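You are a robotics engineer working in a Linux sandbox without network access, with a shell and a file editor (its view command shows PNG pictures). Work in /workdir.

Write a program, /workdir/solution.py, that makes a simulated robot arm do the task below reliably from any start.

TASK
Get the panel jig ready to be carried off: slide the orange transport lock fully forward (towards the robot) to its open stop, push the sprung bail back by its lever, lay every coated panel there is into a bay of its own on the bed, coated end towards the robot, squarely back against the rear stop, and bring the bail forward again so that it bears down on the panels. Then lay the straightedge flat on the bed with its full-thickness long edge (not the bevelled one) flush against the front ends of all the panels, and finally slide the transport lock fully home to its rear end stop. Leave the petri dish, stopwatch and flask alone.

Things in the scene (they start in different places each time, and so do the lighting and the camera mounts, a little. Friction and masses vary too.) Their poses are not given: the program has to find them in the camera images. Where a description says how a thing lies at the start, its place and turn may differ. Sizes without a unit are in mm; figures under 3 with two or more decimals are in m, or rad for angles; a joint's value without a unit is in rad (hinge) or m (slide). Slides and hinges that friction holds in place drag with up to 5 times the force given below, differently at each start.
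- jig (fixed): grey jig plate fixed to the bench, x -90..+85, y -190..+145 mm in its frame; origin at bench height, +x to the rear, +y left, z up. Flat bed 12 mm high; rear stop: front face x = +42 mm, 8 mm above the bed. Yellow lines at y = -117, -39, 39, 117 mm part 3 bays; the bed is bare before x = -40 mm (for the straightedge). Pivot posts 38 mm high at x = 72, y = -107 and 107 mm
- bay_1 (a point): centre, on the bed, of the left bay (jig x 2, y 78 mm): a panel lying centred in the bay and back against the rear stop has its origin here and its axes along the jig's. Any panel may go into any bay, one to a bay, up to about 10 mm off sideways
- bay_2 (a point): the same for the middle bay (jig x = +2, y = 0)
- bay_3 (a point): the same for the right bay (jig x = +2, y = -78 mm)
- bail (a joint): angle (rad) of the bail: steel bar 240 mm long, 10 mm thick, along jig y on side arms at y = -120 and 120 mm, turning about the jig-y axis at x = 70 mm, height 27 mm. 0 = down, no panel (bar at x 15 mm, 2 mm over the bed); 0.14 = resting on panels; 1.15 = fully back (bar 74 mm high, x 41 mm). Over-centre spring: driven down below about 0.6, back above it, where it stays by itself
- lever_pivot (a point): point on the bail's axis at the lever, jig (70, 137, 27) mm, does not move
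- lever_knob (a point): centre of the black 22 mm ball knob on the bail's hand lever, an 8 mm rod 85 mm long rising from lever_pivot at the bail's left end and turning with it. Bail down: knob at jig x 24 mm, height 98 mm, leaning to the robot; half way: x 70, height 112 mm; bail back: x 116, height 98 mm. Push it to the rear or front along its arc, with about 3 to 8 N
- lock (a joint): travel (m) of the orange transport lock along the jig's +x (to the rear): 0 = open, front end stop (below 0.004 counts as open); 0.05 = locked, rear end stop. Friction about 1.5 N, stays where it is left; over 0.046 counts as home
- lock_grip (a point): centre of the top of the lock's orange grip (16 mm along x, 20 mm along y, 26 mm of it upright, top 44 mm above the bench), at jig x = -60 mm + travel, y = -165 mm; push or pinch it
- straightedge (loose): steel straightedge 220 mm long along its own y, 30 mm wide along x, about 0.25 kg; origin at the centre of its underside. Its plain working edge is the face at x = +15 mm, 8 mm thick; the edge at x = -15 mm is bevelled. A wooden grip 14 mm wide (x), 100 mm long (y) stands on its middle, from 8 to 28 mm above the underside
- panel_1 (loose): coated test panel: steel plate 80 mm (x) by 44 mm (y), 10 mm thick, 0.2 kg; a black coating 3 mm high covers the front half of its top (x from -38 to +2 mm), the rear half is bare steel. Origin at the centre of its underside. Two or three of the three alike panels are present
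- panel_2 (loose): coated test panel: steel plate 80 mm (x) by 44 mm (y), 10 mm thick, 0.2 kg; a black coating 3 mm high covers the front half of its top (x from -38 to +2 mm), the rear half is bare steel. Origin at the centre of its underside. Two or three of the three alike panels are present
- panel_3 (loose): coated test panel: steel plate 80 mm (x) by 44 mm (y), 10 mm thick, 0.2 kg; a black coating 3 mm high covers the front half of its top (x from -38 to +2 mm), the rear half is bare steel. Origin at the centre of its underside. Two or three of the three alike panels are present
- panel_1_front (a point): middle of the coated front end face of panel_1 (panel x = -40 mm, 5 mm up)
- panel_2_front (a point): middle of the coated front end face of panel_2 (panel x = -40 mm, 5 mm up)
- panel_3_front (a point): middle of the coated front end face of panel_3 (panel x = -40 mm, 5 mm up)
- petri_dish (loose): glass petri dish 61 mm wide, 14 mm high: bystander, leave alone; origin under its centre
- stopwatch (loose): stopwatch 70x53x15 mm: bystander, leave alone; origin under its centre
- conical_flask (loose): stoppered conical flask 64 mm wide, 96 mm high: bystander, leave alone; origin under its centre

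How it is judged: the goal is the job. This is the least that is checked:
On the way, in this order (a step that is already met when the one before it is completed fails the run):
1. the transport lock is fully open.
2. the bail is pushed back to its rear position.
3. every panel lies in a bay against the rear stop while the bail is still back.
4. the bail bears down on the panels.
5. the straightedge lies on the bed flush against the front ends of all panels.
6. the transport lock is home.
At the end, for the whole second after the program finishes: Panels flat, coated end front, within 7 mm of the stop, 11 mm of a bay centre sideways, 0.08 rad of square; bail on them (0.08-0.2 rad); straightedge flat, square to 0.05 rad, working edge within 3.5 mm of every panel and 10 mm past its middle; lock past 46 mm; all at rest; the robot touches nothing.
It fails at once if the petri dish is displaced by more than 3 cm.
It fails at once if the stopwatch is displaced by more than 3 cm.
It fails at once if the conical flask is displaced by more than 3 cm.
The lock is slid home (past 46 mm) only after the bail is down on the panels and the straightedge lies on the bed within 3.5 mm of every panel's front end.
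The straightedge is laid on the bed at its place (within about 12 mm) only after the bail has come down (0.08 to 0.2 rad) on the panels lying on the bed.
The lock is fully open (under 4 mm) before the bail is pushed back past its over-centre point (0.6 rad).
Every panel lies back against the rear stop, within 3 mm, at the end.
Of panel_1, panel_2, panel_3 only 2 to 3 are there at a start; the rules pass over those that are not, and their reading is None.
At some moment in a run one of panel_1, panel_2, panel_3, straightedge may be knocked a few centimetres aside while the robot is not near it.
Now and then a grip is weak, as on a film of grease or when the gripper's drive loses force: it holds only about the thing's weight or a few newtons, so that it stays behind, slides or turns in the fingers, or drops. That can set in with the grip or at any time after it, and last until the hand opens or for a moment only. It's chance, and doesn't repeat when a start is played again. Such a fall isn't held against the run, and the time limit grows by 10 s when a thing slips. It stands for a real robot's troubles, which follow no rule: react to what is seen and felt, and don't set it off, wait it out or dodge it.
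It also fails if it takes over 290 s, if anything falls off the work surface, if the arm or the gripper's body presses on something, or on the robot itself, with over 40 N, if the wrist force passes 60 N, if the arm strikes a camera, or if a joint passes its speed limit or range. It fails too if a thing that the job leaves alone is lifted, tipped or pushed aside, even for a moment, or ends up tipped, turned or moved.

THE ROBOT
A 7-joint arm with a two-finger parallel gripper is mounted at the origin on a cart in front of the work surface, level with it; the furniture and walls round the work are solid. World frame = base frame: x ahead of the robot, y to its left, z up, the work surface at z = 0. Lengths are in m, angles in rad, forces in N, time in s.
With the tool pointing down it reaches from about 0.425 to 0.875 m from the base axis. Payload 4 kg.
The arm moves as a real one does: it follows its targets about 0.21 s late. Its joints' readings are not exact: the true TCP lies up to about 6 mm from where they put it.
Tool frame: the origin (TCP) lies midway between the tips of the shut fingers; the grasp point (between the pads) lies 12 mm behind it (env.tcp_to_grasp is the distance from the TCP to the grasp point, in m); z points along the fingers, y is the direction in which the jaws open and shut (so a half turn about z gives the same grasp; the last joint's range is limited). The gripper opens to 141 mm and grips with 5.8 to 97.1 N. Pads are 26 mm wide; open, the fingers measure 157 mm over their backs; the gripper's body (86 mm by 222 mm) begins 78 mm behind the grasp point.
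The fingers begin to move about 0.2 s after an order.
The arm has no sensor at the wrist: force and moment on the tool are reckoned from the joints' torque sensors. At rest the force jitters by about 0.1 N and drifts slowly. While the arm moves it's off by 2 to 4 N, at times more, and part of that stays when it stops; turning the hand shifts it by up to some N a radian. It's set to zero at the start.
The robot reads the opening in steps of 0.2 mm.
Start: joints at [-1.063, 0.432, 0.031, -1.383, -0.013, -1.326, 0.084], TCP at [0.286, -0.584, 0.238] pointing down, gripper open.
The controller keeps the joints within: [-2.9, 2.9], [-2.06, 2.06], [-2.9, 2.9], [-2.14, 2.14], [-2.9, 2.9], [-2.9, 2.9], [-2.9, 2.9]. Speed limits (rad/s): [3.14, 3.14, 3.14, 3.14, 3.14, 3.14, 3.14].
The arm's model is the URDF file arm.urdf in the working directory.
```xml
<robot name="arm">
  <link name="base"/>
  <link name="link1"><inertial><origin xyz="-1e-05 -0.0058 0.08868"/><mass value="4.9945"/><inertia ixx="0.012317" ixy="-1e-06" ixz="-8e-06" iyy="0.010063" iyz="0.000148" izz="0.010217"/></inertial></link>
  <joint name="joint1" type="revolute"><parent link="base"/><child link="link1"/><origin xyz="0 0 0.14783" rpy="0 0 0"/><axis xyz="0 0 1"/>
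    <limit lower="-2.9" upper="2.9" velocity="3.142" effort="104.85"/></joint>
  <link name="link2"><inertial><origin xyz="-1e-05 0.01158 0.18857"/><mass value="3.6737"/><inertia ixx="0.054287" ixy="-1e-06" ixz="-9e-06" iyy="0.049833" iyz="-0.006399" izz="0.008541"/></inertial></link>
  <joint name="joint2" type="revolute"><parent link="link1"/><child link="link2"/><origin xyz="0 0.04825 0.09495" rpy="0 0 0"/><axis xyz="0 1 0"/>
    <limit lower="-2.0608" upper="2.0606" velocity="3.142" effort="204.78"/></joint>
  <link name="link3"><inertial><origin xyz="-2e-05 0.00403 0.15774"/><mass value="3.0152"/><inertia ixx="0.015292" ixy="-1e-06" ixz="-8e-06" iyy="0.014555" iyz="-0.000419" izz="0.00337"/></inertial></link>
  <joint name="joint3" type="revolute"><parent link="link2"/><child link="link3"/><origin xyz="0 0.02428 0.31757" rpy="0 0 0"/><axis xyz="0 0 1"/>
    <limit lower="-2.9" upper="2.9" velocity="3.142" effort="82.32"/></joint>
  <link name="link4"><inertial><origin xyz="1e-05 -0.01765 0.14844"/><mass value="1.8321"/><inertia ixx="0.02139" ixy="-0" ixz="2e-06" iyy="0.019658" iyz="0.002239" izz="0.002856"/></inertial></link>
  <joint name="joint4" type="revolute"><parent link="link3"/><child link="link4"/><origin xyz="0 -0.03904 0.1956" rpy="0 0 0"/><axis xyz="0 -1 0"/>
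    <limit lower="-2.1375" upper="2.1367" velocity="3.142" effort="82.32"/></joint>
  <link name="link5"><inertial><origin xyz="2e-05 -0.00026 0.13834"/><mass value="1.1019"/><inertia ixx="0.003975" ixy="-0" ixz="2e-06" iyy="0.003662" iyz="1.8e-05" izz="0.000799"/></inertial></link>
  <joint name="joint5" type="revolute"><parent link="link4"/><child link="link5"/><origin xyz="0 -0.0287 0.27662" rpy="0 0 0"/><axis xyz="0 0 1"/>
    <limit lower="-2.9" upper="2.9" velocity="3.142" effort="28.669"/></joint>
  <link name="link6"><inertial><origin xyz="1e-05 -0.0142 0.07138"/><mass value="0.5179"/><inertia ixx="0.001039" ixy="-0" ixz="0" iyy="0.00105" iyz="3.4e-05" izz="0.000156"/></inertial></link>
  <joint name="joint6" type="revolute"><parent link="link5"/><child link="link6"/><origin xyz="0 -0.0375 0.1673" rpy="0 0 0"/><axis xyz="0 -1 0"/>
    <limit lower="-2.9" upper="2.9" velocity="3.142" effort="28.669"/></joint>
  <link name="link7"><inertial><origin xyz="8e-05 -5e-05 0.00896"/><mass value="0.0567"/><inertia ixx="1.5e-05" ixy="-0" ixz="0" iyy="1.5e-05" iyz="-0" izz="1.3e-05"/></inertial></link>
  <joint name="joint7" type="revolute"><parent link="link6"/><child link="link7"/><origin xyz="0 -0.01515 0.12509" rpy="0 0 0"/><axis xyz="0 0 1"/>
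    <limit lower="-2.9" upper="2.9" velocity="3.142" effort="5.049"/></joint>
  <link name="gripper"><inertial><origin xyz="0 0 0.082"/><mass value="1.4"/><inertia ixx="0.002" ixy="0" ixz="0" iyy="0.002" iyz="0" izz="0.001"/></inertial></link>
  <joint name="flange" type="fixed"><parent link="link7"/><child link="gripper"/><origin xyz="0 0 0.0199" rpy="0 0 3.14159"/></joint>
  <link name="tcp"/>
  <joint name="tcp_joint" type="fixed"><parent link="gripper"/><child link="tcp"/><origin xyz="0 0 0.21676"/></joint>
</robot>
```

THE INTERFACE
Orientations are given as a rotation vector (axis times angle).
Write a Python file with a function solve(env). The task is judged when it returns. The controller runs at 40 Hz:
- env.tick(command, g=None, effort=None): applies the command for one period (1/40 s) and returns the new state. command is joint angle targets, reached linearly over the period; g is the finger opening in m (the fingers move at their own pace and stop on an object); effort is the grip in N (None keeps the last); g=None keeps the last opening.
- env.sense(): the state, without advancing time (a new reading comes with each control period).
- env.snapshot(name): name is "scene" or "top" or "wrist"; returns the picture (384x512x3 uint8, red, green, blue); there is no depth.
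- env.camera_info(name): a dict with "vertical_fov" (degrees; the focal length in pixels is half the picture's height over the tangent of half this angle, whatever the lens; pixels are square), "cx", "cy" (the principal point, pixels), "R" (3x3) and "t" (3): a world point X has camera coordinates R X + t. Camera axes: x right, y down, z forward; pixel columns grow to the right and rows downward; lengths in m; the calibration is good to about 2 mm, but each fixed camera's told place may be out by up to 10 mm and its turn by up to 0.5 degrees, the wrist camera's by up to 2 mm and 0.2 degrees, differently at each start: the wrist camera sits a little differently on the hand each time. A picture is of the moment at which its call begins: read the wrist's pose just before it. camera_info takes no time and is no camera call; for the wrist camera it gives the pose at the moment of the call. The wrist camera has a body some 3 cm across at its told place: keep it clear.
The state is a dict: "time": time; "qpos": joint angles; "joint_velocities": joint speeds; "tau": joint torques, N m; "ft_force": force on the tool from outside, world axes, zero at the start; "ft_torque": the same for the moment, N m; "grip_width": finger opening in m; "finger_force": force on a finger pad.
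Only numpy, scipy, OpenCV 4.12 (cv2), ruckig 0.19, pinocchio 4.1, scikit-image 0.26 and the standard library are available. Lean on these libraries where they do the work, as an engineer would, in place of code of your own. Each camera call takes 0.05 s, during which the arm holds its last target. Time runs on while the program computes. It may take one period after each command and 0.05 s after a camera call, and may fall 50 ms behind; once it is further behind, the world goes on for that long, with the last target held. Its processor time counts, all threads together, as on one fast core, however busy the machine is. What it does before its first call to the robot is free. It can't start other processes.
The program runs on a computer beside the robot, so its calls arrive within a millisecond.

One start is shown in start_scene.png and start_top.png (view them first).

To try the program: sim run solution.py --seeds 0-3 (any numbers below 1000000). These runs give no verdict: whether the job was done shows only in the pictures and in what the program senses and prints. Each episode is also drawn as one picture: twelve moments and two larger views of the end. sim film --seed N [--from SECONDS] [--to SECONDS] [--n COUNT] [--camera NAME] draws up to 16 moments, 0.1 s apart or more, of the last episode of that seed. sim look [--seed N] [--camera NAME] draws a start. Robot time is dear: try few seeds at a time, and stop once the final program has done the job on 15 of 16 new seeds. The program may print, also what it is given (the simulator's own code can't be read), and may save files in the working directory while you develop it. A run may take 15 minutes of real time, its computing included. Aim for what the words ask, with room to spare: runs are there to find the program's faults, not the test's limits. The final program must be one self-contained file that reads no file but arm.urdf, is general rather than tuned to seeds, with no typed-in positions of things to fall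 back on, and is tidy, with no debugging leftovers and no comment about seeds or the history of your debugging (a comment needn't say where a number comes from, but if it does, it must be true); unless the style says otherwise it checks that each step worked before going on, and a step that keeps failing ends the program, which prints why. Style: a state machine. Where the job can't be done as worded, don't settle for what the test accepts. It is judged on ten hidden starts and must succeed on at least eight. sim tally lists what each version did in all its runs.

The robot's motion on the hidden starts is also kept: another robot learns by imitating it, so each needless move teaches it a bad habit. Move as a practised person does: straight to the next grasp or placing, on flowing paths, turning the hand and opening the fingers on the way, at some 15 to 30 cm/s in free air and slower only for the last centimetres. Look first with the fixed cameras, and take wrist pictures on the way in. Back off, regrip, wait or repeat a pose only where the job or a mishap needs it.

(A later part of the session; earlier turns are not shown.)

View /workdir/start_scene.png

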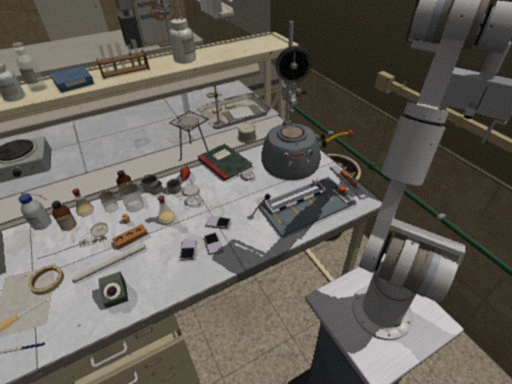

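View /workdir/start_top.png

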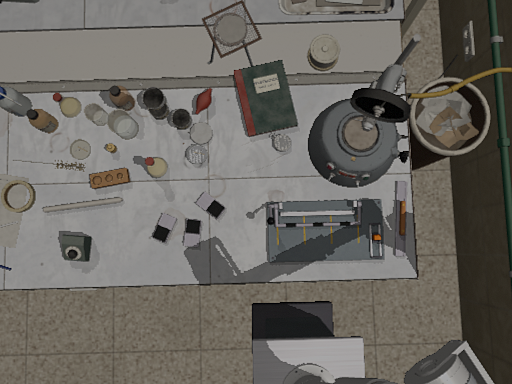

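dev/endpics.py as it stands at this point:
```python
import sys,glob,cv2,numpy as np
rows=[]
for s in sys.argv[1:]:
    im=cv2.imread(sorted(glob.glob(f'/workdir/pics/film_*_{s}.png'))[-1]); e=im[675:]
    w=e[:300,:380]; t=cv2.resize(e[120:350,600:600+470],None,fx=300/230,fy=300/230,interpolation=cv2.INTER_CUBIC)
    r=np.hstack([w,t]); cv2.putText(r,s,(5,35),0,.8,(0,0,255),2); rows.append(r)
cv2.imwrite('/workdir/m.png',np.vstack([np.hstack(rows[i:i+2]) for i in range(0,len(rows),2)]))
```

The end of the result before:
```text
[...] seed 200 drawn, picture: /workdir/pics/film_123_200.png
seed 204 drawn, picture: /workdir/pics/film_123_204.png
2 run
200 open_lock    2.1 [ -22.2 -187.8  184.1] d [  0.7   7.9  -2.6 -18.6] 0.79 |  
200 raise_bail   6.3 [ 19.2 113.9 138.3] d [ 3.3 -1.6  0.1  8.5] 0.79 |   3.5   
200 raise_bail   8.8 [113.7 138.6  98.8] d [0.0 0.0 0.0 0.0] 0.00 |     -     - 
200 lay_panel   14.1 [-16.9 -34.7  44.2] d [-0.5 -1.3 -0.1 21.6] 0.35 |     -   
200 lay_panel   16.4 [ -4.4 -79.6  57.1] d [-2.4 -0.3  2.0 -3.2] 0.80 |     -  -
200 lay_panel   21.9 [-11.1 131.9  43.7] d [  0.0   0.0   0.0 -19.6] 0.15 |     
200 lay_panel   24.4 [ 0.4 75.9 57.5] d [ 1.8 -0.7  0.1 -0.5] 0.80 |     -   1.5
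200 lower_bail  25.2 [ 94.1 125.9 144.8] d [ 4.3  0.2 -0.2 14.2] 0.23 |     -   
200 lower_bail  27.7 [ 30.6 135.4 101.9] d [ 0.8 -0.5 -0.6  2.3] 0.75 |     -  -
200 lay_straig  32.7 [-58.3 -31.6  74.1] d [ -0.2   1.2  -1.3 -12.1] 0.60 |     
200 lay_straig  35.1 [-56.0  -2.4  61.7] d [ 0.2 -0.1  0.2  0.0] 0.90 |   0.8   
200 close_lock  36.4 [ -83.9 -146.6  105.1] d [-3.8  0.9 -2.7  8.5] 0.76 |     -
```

```bash
cd /workdir && md5sum solution.py && sim run solution.py --seeds 300-303 | grep -v drawn && sim run solution.py --seeds 304-307 | grep -v drawn && python dev/endpics.py 300 301 302 303 304 305 306 307
```

View /workdir/m.png

```text
128abfc9a60a6c30c6ec0258b486a9fb  solution.py
seed 300: ran (53.9 s, 0.42 s of it while the program computed)
  peaks (forces smoothed over 0.04 s; joint_speed as a share of its limit): {'wrist_N': 26.56, 'joint_speed': 0.71}
  printed:
    13.7 s, LAY_PANEL: the load slipped out of the fingers.
    30.5 s, LAY_PANEL: the load slipped out of the fingers.
seed 301: ran (49.83 s, 0.35 s of it while the program computed)
  peaks (forces smoothed over 0.04 s; joint_speed as a share of its limit): {'wrist_N': 23.36, 'joint_speed': 0.71}
  printed:
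    37.7 s, LAY_STRAIGHTEDGE: the load slipped out of the fingers.
seed 302: ran (48.11 s, 0.51 s of it while the program computed)
  peaks (forces smoothed over 0.04 s; joint_speed as a share of its limit): {'wrist_N': 21.1, 'joint_speed': 0.71}
seed 303: ran (40.41 s, 0.18 s of it while the program computed)
  peaks (forces smoothed over 0.04 s; joint_speed as a share of its limit): {'wrist_N': 19.52, 'joint_speed': 0.72}
4 run
seed 304: ran (42.27 s, 0.52 s of it while the program computed)
  peaks (forces smoothed over 0.04 s; joint_speed as a share of its limit): {'wrist_N': 26.81, 'joint_speed': 0.69}
seed 305: ran (42.38 s, 0.48 s of it while the program computed)
  peaks (forces smoothed over 0.04 s; joint_speed as a share of its limit): {'wrist_N': 27.88, 'joint_speed': 0.6}
seed 306: ran (42.11 s, 0.16 s of it while the program computed)
  peaks (forces smoothed over 0.04 s; joint_speed as a share of its limit): {'wrist_N': 25.28, 'joint_speed': 0.71}
  printed:
    29.7 s, LAY_STRAIGHTEDGE: the load slipped out of the fingers.
seed 307: ran (50.58 s, 0.72 s of it while the program computed)
  peaks (forces smoothed over 0.04 s; joint_speed as a share of its limit): {'wrist_N': 21.36, 'joint_speed': 0.71}
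  printed:
    19.7 s, LAY_PANEL: the load slipped out of the fingers.
4 run
```

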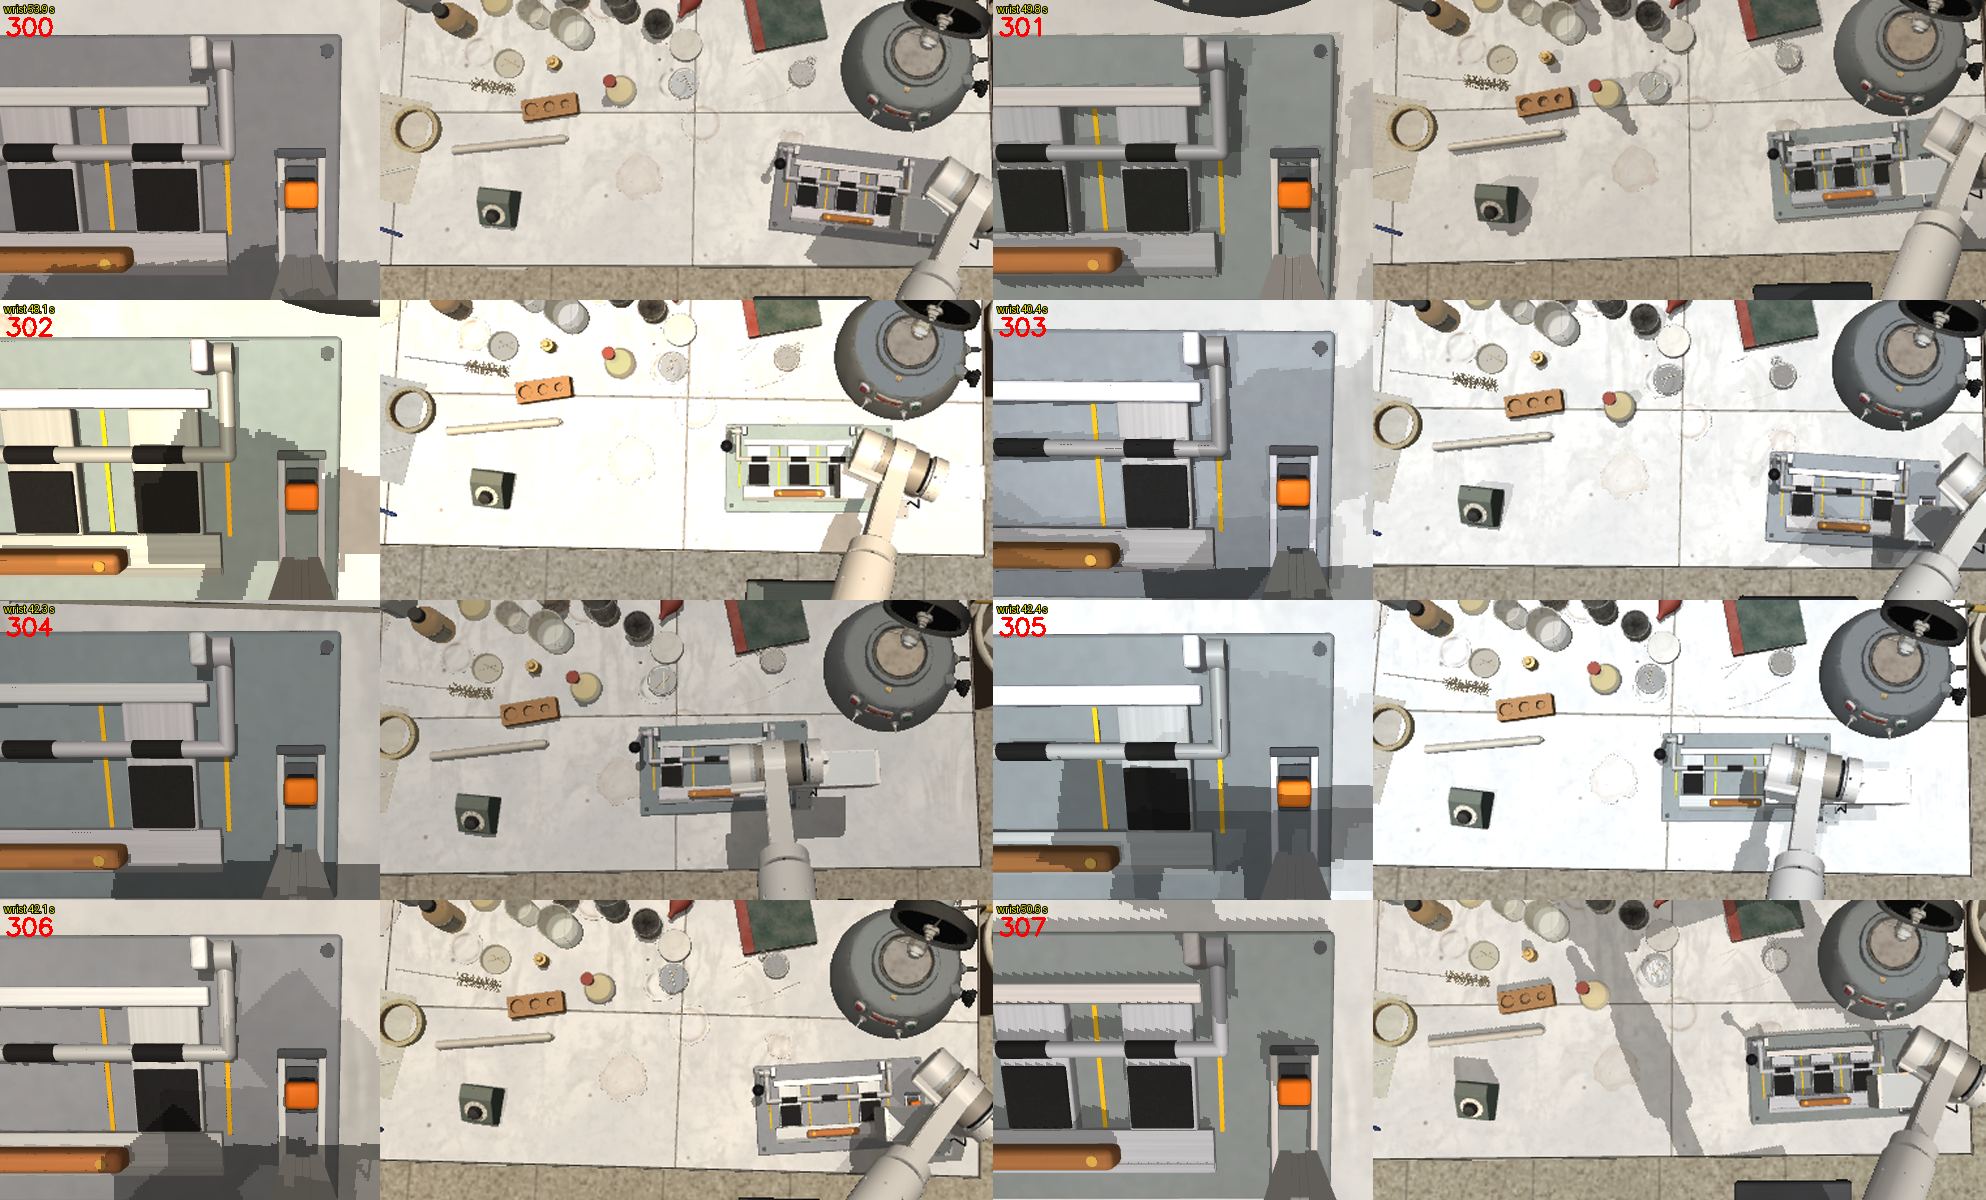

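```bash
cd /workdir && sim run solution.py --seeds 308-311 | grep -v drawn && sim run solution.py --seeds 312-315 | grep -v drawn && python dev/endpics.py 308 309 310 311 312 313 314 315; sim tally | tail -14; md5sum solution.py
```

View /workdir/m.png

```text
seed 308: ran (41.93 s, 0.33 s of it while the program computed)
  peaks (forces smoothed over 0.04 s; joint_speed as a share of its limit): {'wrist_N': 27.42, 'joint_speed': 0.71}
seed 309: ran (39.83 s, 0.33 s of it while the program computed)
  peaks (forces smoothed over 0.04 s; joint_speed as a share of its limit): {'wrist_N': 22.29, 'joint_speed': 0.71}
seed 310: ran (39.66 s, 0.33 s of it while the program computed)
  peaks (forces smoothed over 0.04 s; joint_speed as a share of its limit): {'wrist_N': 21.59, 'joint_speed': 0.71}
seed 311: ran (46.53 s, 0.33 s of it while the program computed)
  peaks (forces smoothed over 0.04 s; joint_speed as a share of its limit): {'wrist_N': 27.62, 'joint_speed': 0.71}
  printed:
    28.1 s, LAY_PANEL: the load slipped out of the fingers.
4 run
seed 312: ran (57.85 s, 0.55 s of it while the program computed)
  peaks (forces smoothed over 0.04 s; joint_speed as a share of its limit): {'wrist_N': 21.32, 'joint_speed': 0.71}
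seed 313: ran (39.58 s, 0.47 s of it while the program computed)
  peaks (forces smoothed over 0.04 s; joint_speed as a share of its limit): {'wrist_N': 28.33, 'joint_speed': 0.71}
seed 314: ran (47.36 s, 0.53 s of it while the program computed)
  peaks (forces smoothed over 0.04 s; joint_speed as a share of its limit): {'wrist_N': 23.29, 'joint_speed': 0.71}
seed 315: ran (53.63 s, 0.58 s of it while the program computed)
  peaks (forces smoothed over 0.04 s; joint_speed as a share of its limit): {'wrist_N': 28.93, 'joint_speed': 0.63}
4 run
versions 1-9: 79 runs
version 10, dev/try.py: 4 runs, on seeds 1-4; peak wrist force 23 N, highest fall 3 mm, largest shift of a thing to be left alone 0 mm
version 11, dev/try.py: 4 runs, on seeds 1-2,4-5; peak wrist force 33 N, highest fall 0 mm, largest shift of a thing to be left alone 0 mm
version 12, dev/try.py: 6 runs, on seeds 10-11,14,20,27,35; peak wrist force 28 N, highest fall 1 mm, largest shift of a thing to be left alone 0 mm
version 13, dev/try.py: 4 runs, on seeds 6,8,10,12; peak wrist force 27 N, highest fall 26 mm, largest shift of a thing to be left alone 0 mm
version 14, dev/try.py: 3 runs, on seeds 6,8,12; peak wrist force 28 N, highest fall 30 mm, largest shift of a thing to be left alone 0 mm
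version 15, dev/try.py: 4 runs, on seeds 100-103; peak wrist force 26 N, highest fall 14 mm, largest shift of a thing to be left alone 0 mm
version 16, dev/try.py: 4 runs, on seeds 100,104-106; peak wrist force 38 N, highest fall 2 mm, largest shift of a thing to be left alone 0 mm
version 17, dev/try.py: 4 runs, on seeds 105,107-109; peak wrist force 27 N, highest fall 0 mm, largest shift of a thing to be left alone 0 mm
version 18, solution.py: 8 runs, on seeds 200-207; peak wrist force 28 N, highest fall 2 mm, largest shift of a thing to be left alone 0 mm
version 19, dev/try.py: 1 runs, on seeds 200; peak wrist force 28 N, highest fall 0 mm, largest shift of a thing to be left alone 0 mm
version 20, dev/try.py: 2 runs, on seeds 200,204; peak wrist force 25 N, highest fall 0 mm, largest shift of a thing to be left alone 0 mm
version 21, solution.py as it stands: 16 runs, on seeds 300-315; peak wrist force 29 N, highest fall 6 mm, largest shift of a thing to be left alone 0 mm
128abfc9a60a6c30c6ec0258b486a9fb  solution.py
```

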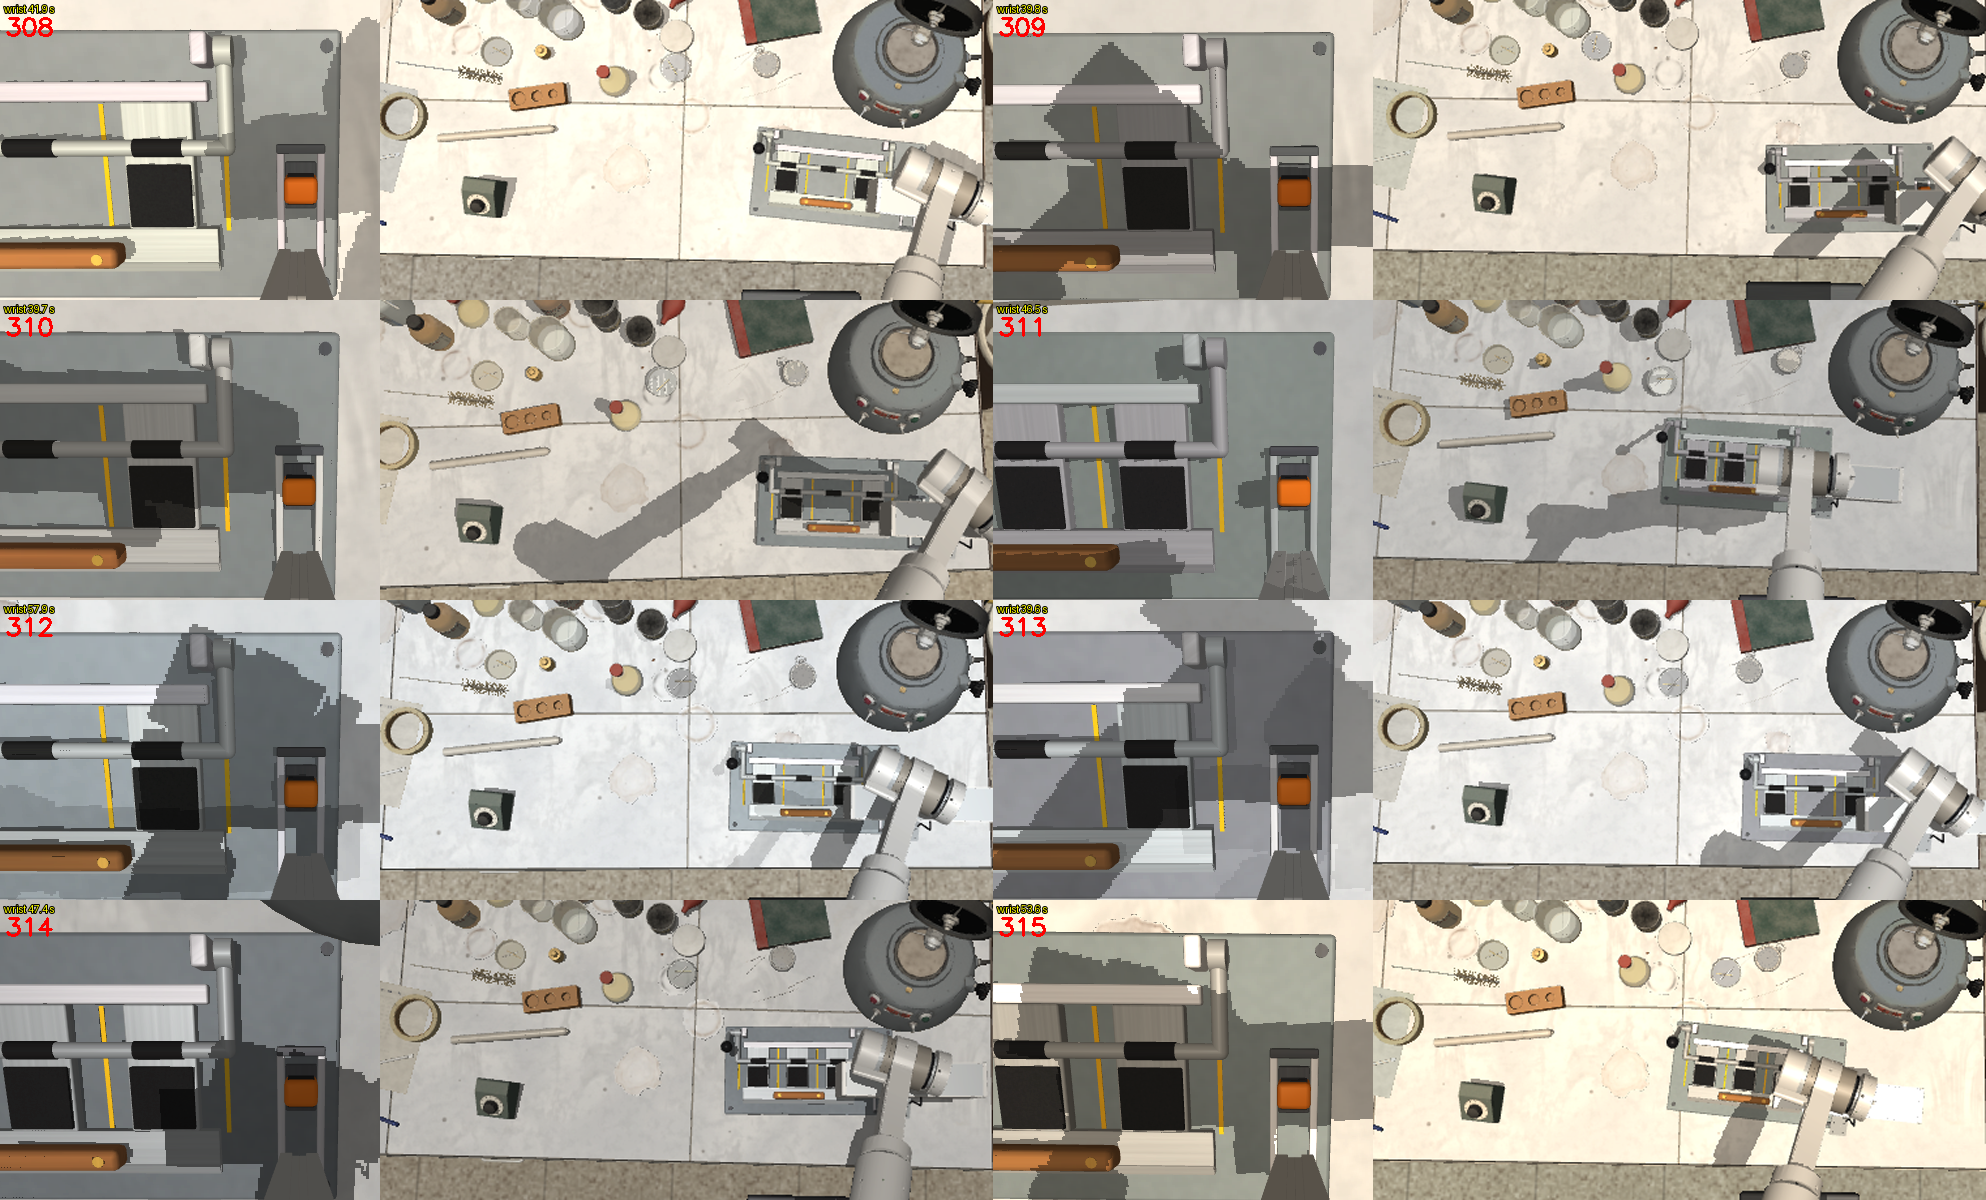

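```bash
cd /workdir && sim film --seed 312 --from 20 --to 50 --n 16 --camera top; sim film --seed 315 --from 8 --to 40 --n 16 --camera top; python - <<'E'
import cv2,glob,numpy as np
fs=sorted(glob.glob('/workdir/pics/part_*'),key=lambda f:int(f.split('_')[1]))[-2:]
rows=[]
for f in fs:
    im=cv2.imread(f)
    for y in range(4):
        r=[]
        for x in range(4):
            c=cv2.resize(im[y*225+88:y*225+172,x*300+60:x*300+240],None,fx=2.7,fy=2.7,interpolation=cv2.INTER_CUBIC); c[:14,:70]=im[y*225:y*225+14,x*300:x*300+70]; r.append(c)
        rows.append(np.hstack(r))
cv2.imwrite('m.png',np.vstack(rows))
E
```

View /workdir/m.png

```text
picture: /workdir/pics/part_11_312.png
picture: /workdir/pics/part_12_315.png
```

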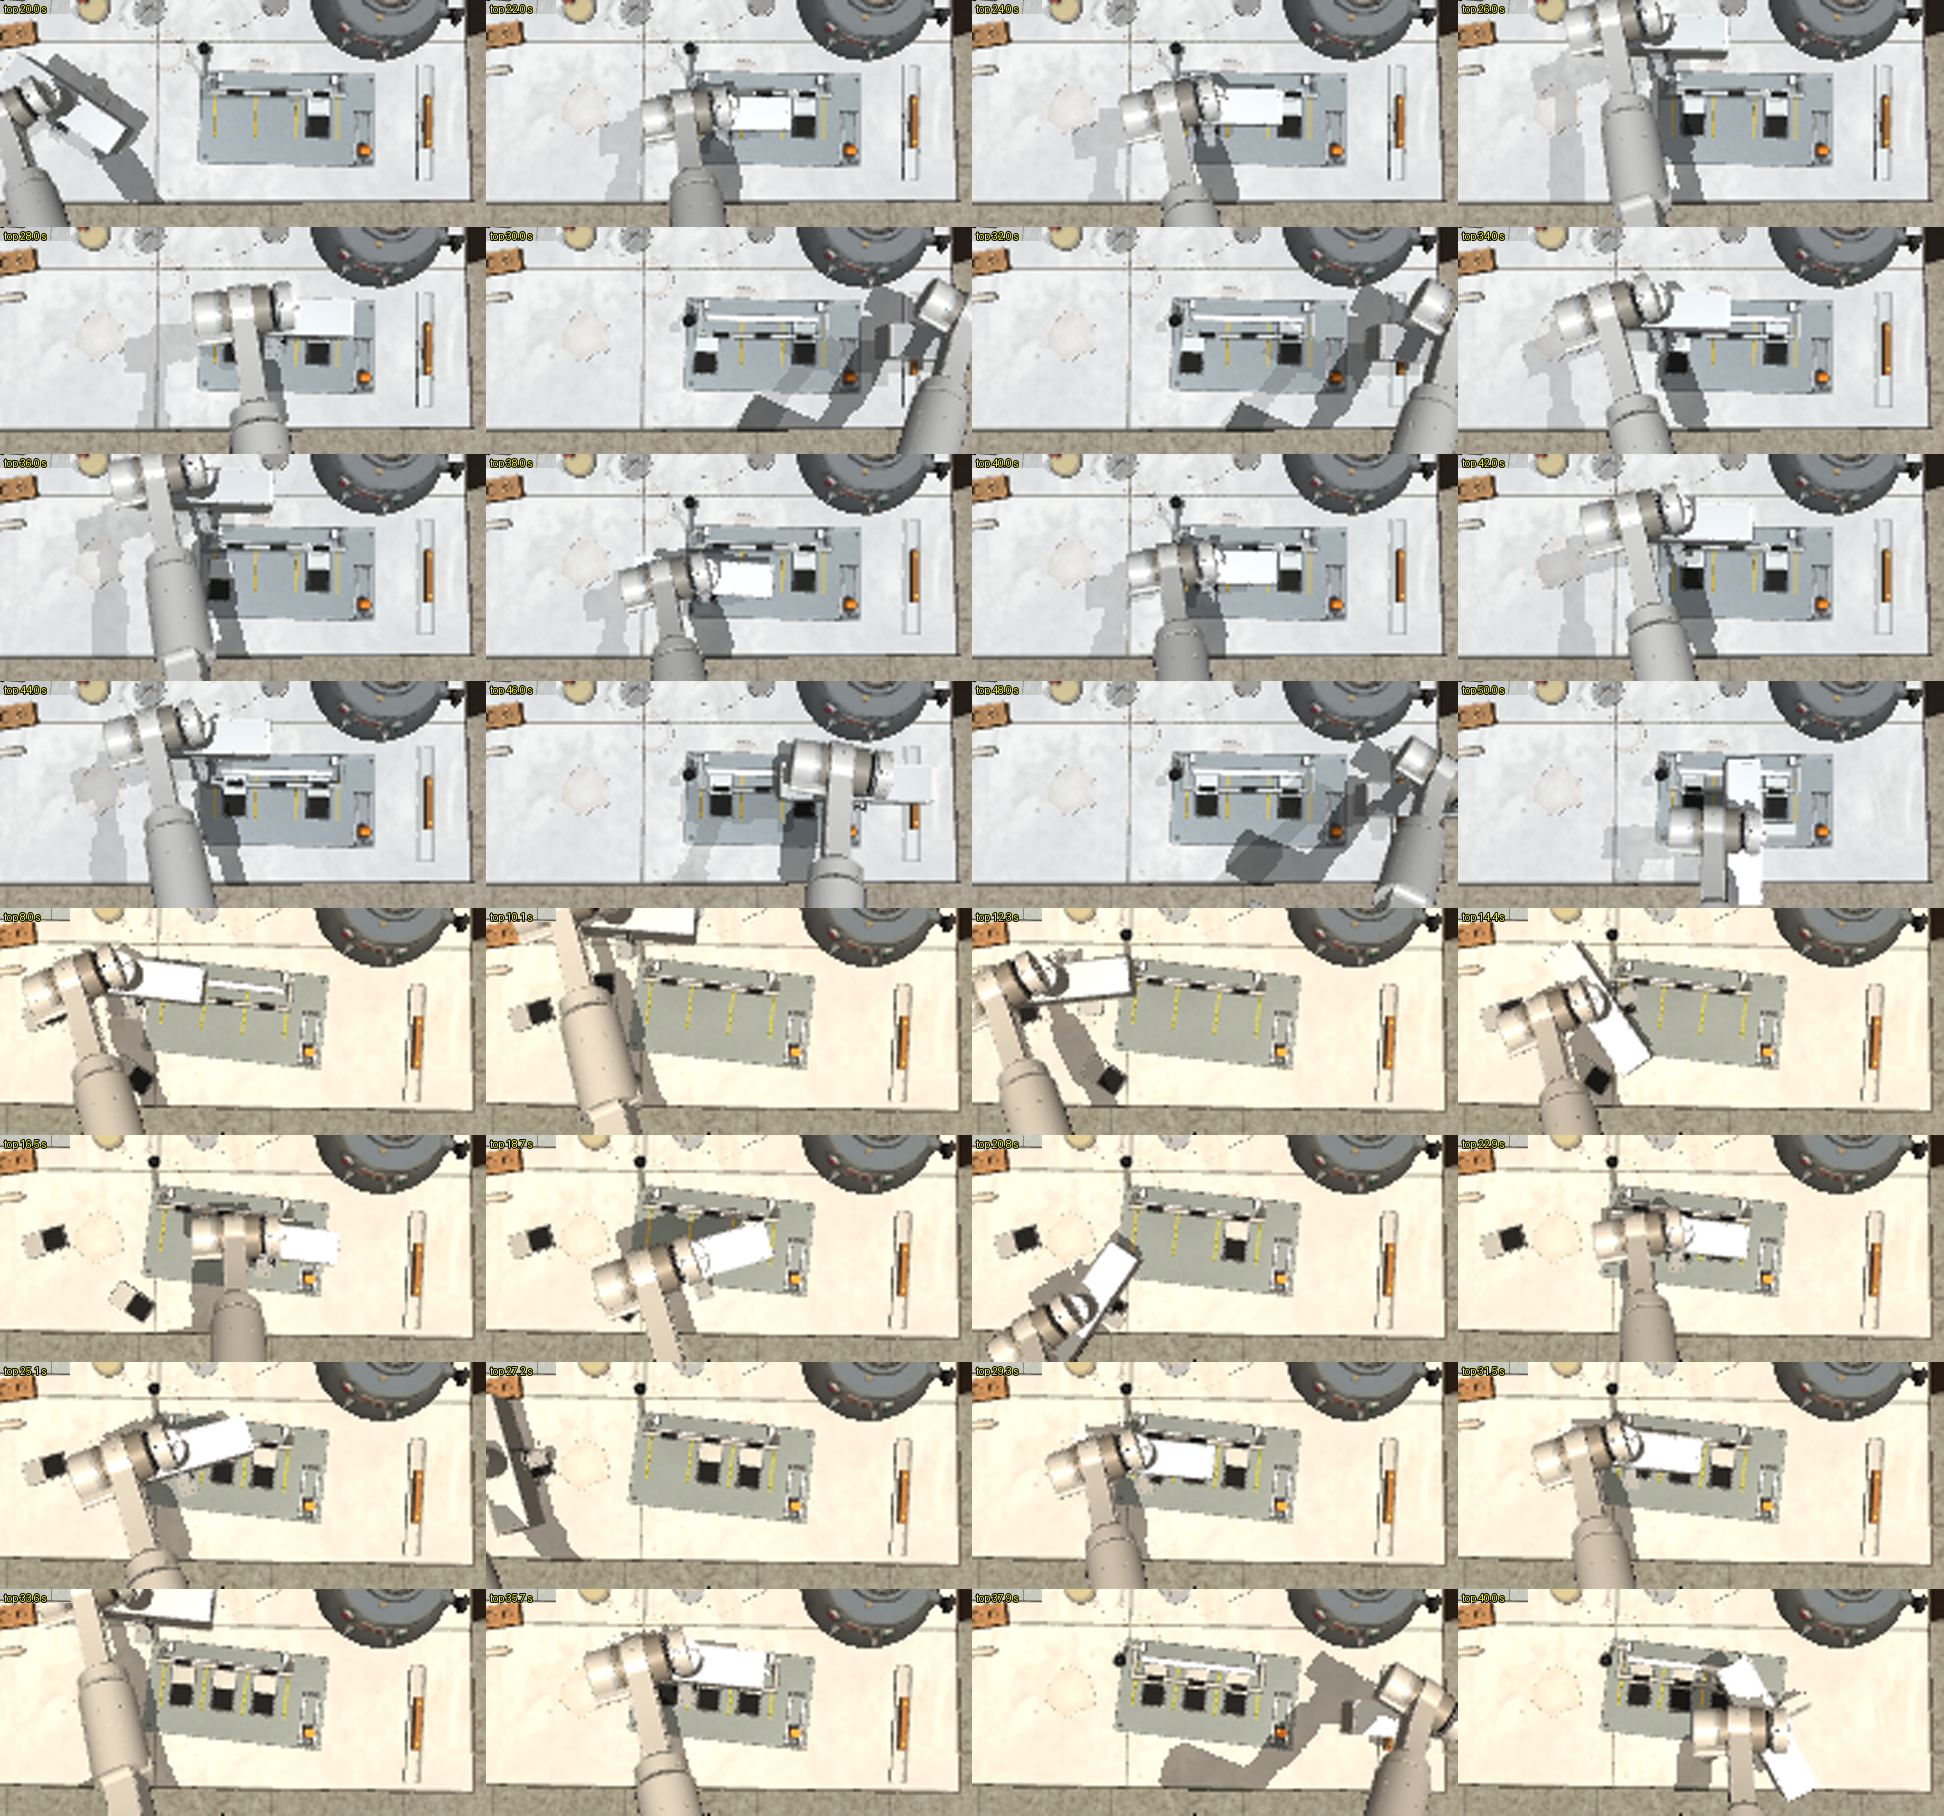

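```bash
cd /workdir && sim film --seed 315 --from 40 --to 51 --n 16 --camera wrist; ls; head -12 solution.py
```

View /workdir/pics/part_13_315.png

```text
picture: /workdir/pics/part_13_315.png
arm.urdf
data
dev
m.png
m1.png
m2.png
m3.png
o.txt
pics
solution.py
start_scene.png
start_top.png
"""Load the panel jig: lock open, bail back, panels in, bail down, straightedge on, lock home.

The fixed cameras find everything roughly, the wrist camera refines each pose on the way in, and
the last millimetres against a stop are felt.  `Job` is the state machine, `Arm` moves the hand,
and the functions on `View` measure things.  A pose is an array (x, y, z, yaw), in m and rad.
"""
from collections import Counter, deque
from dataclasses import dataclass
from enum import Enum, auto

import cv2
import numpy as np
```

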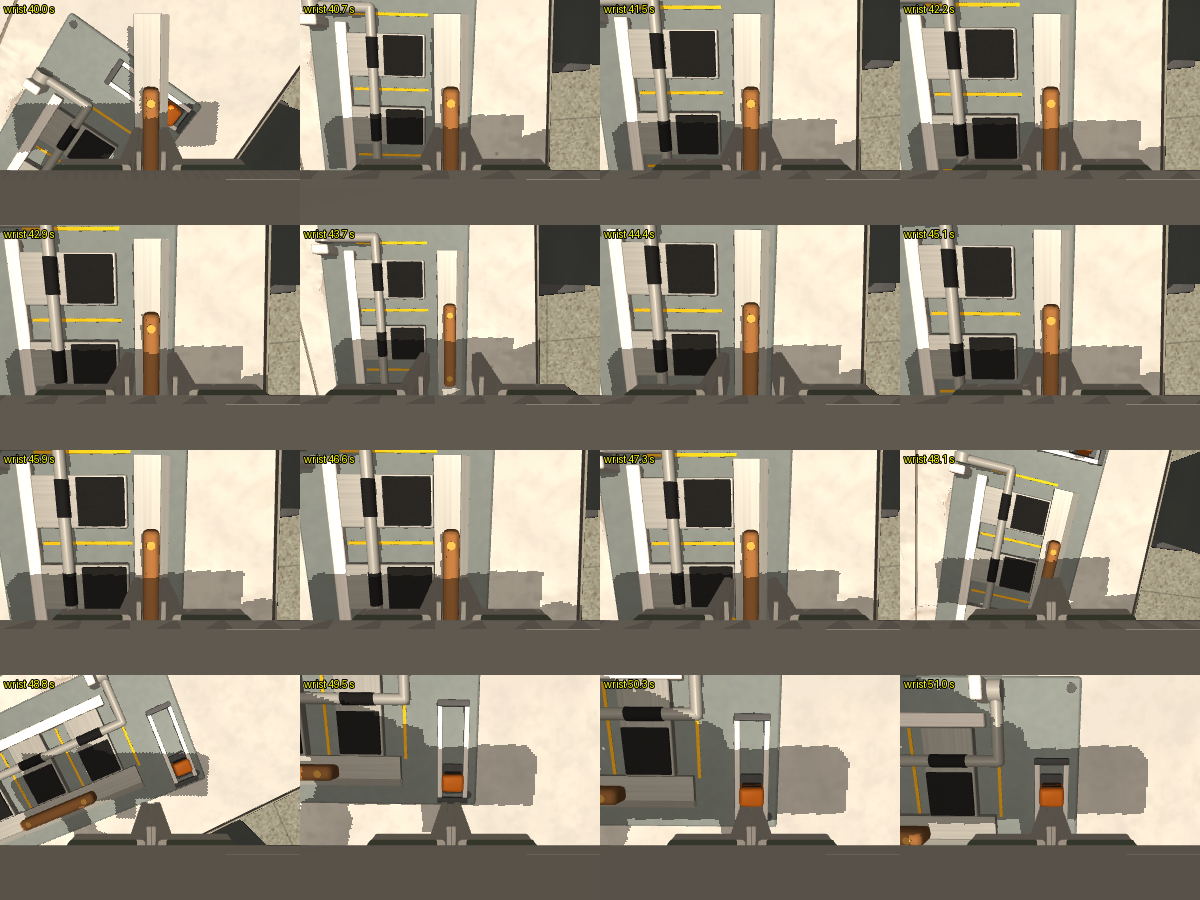

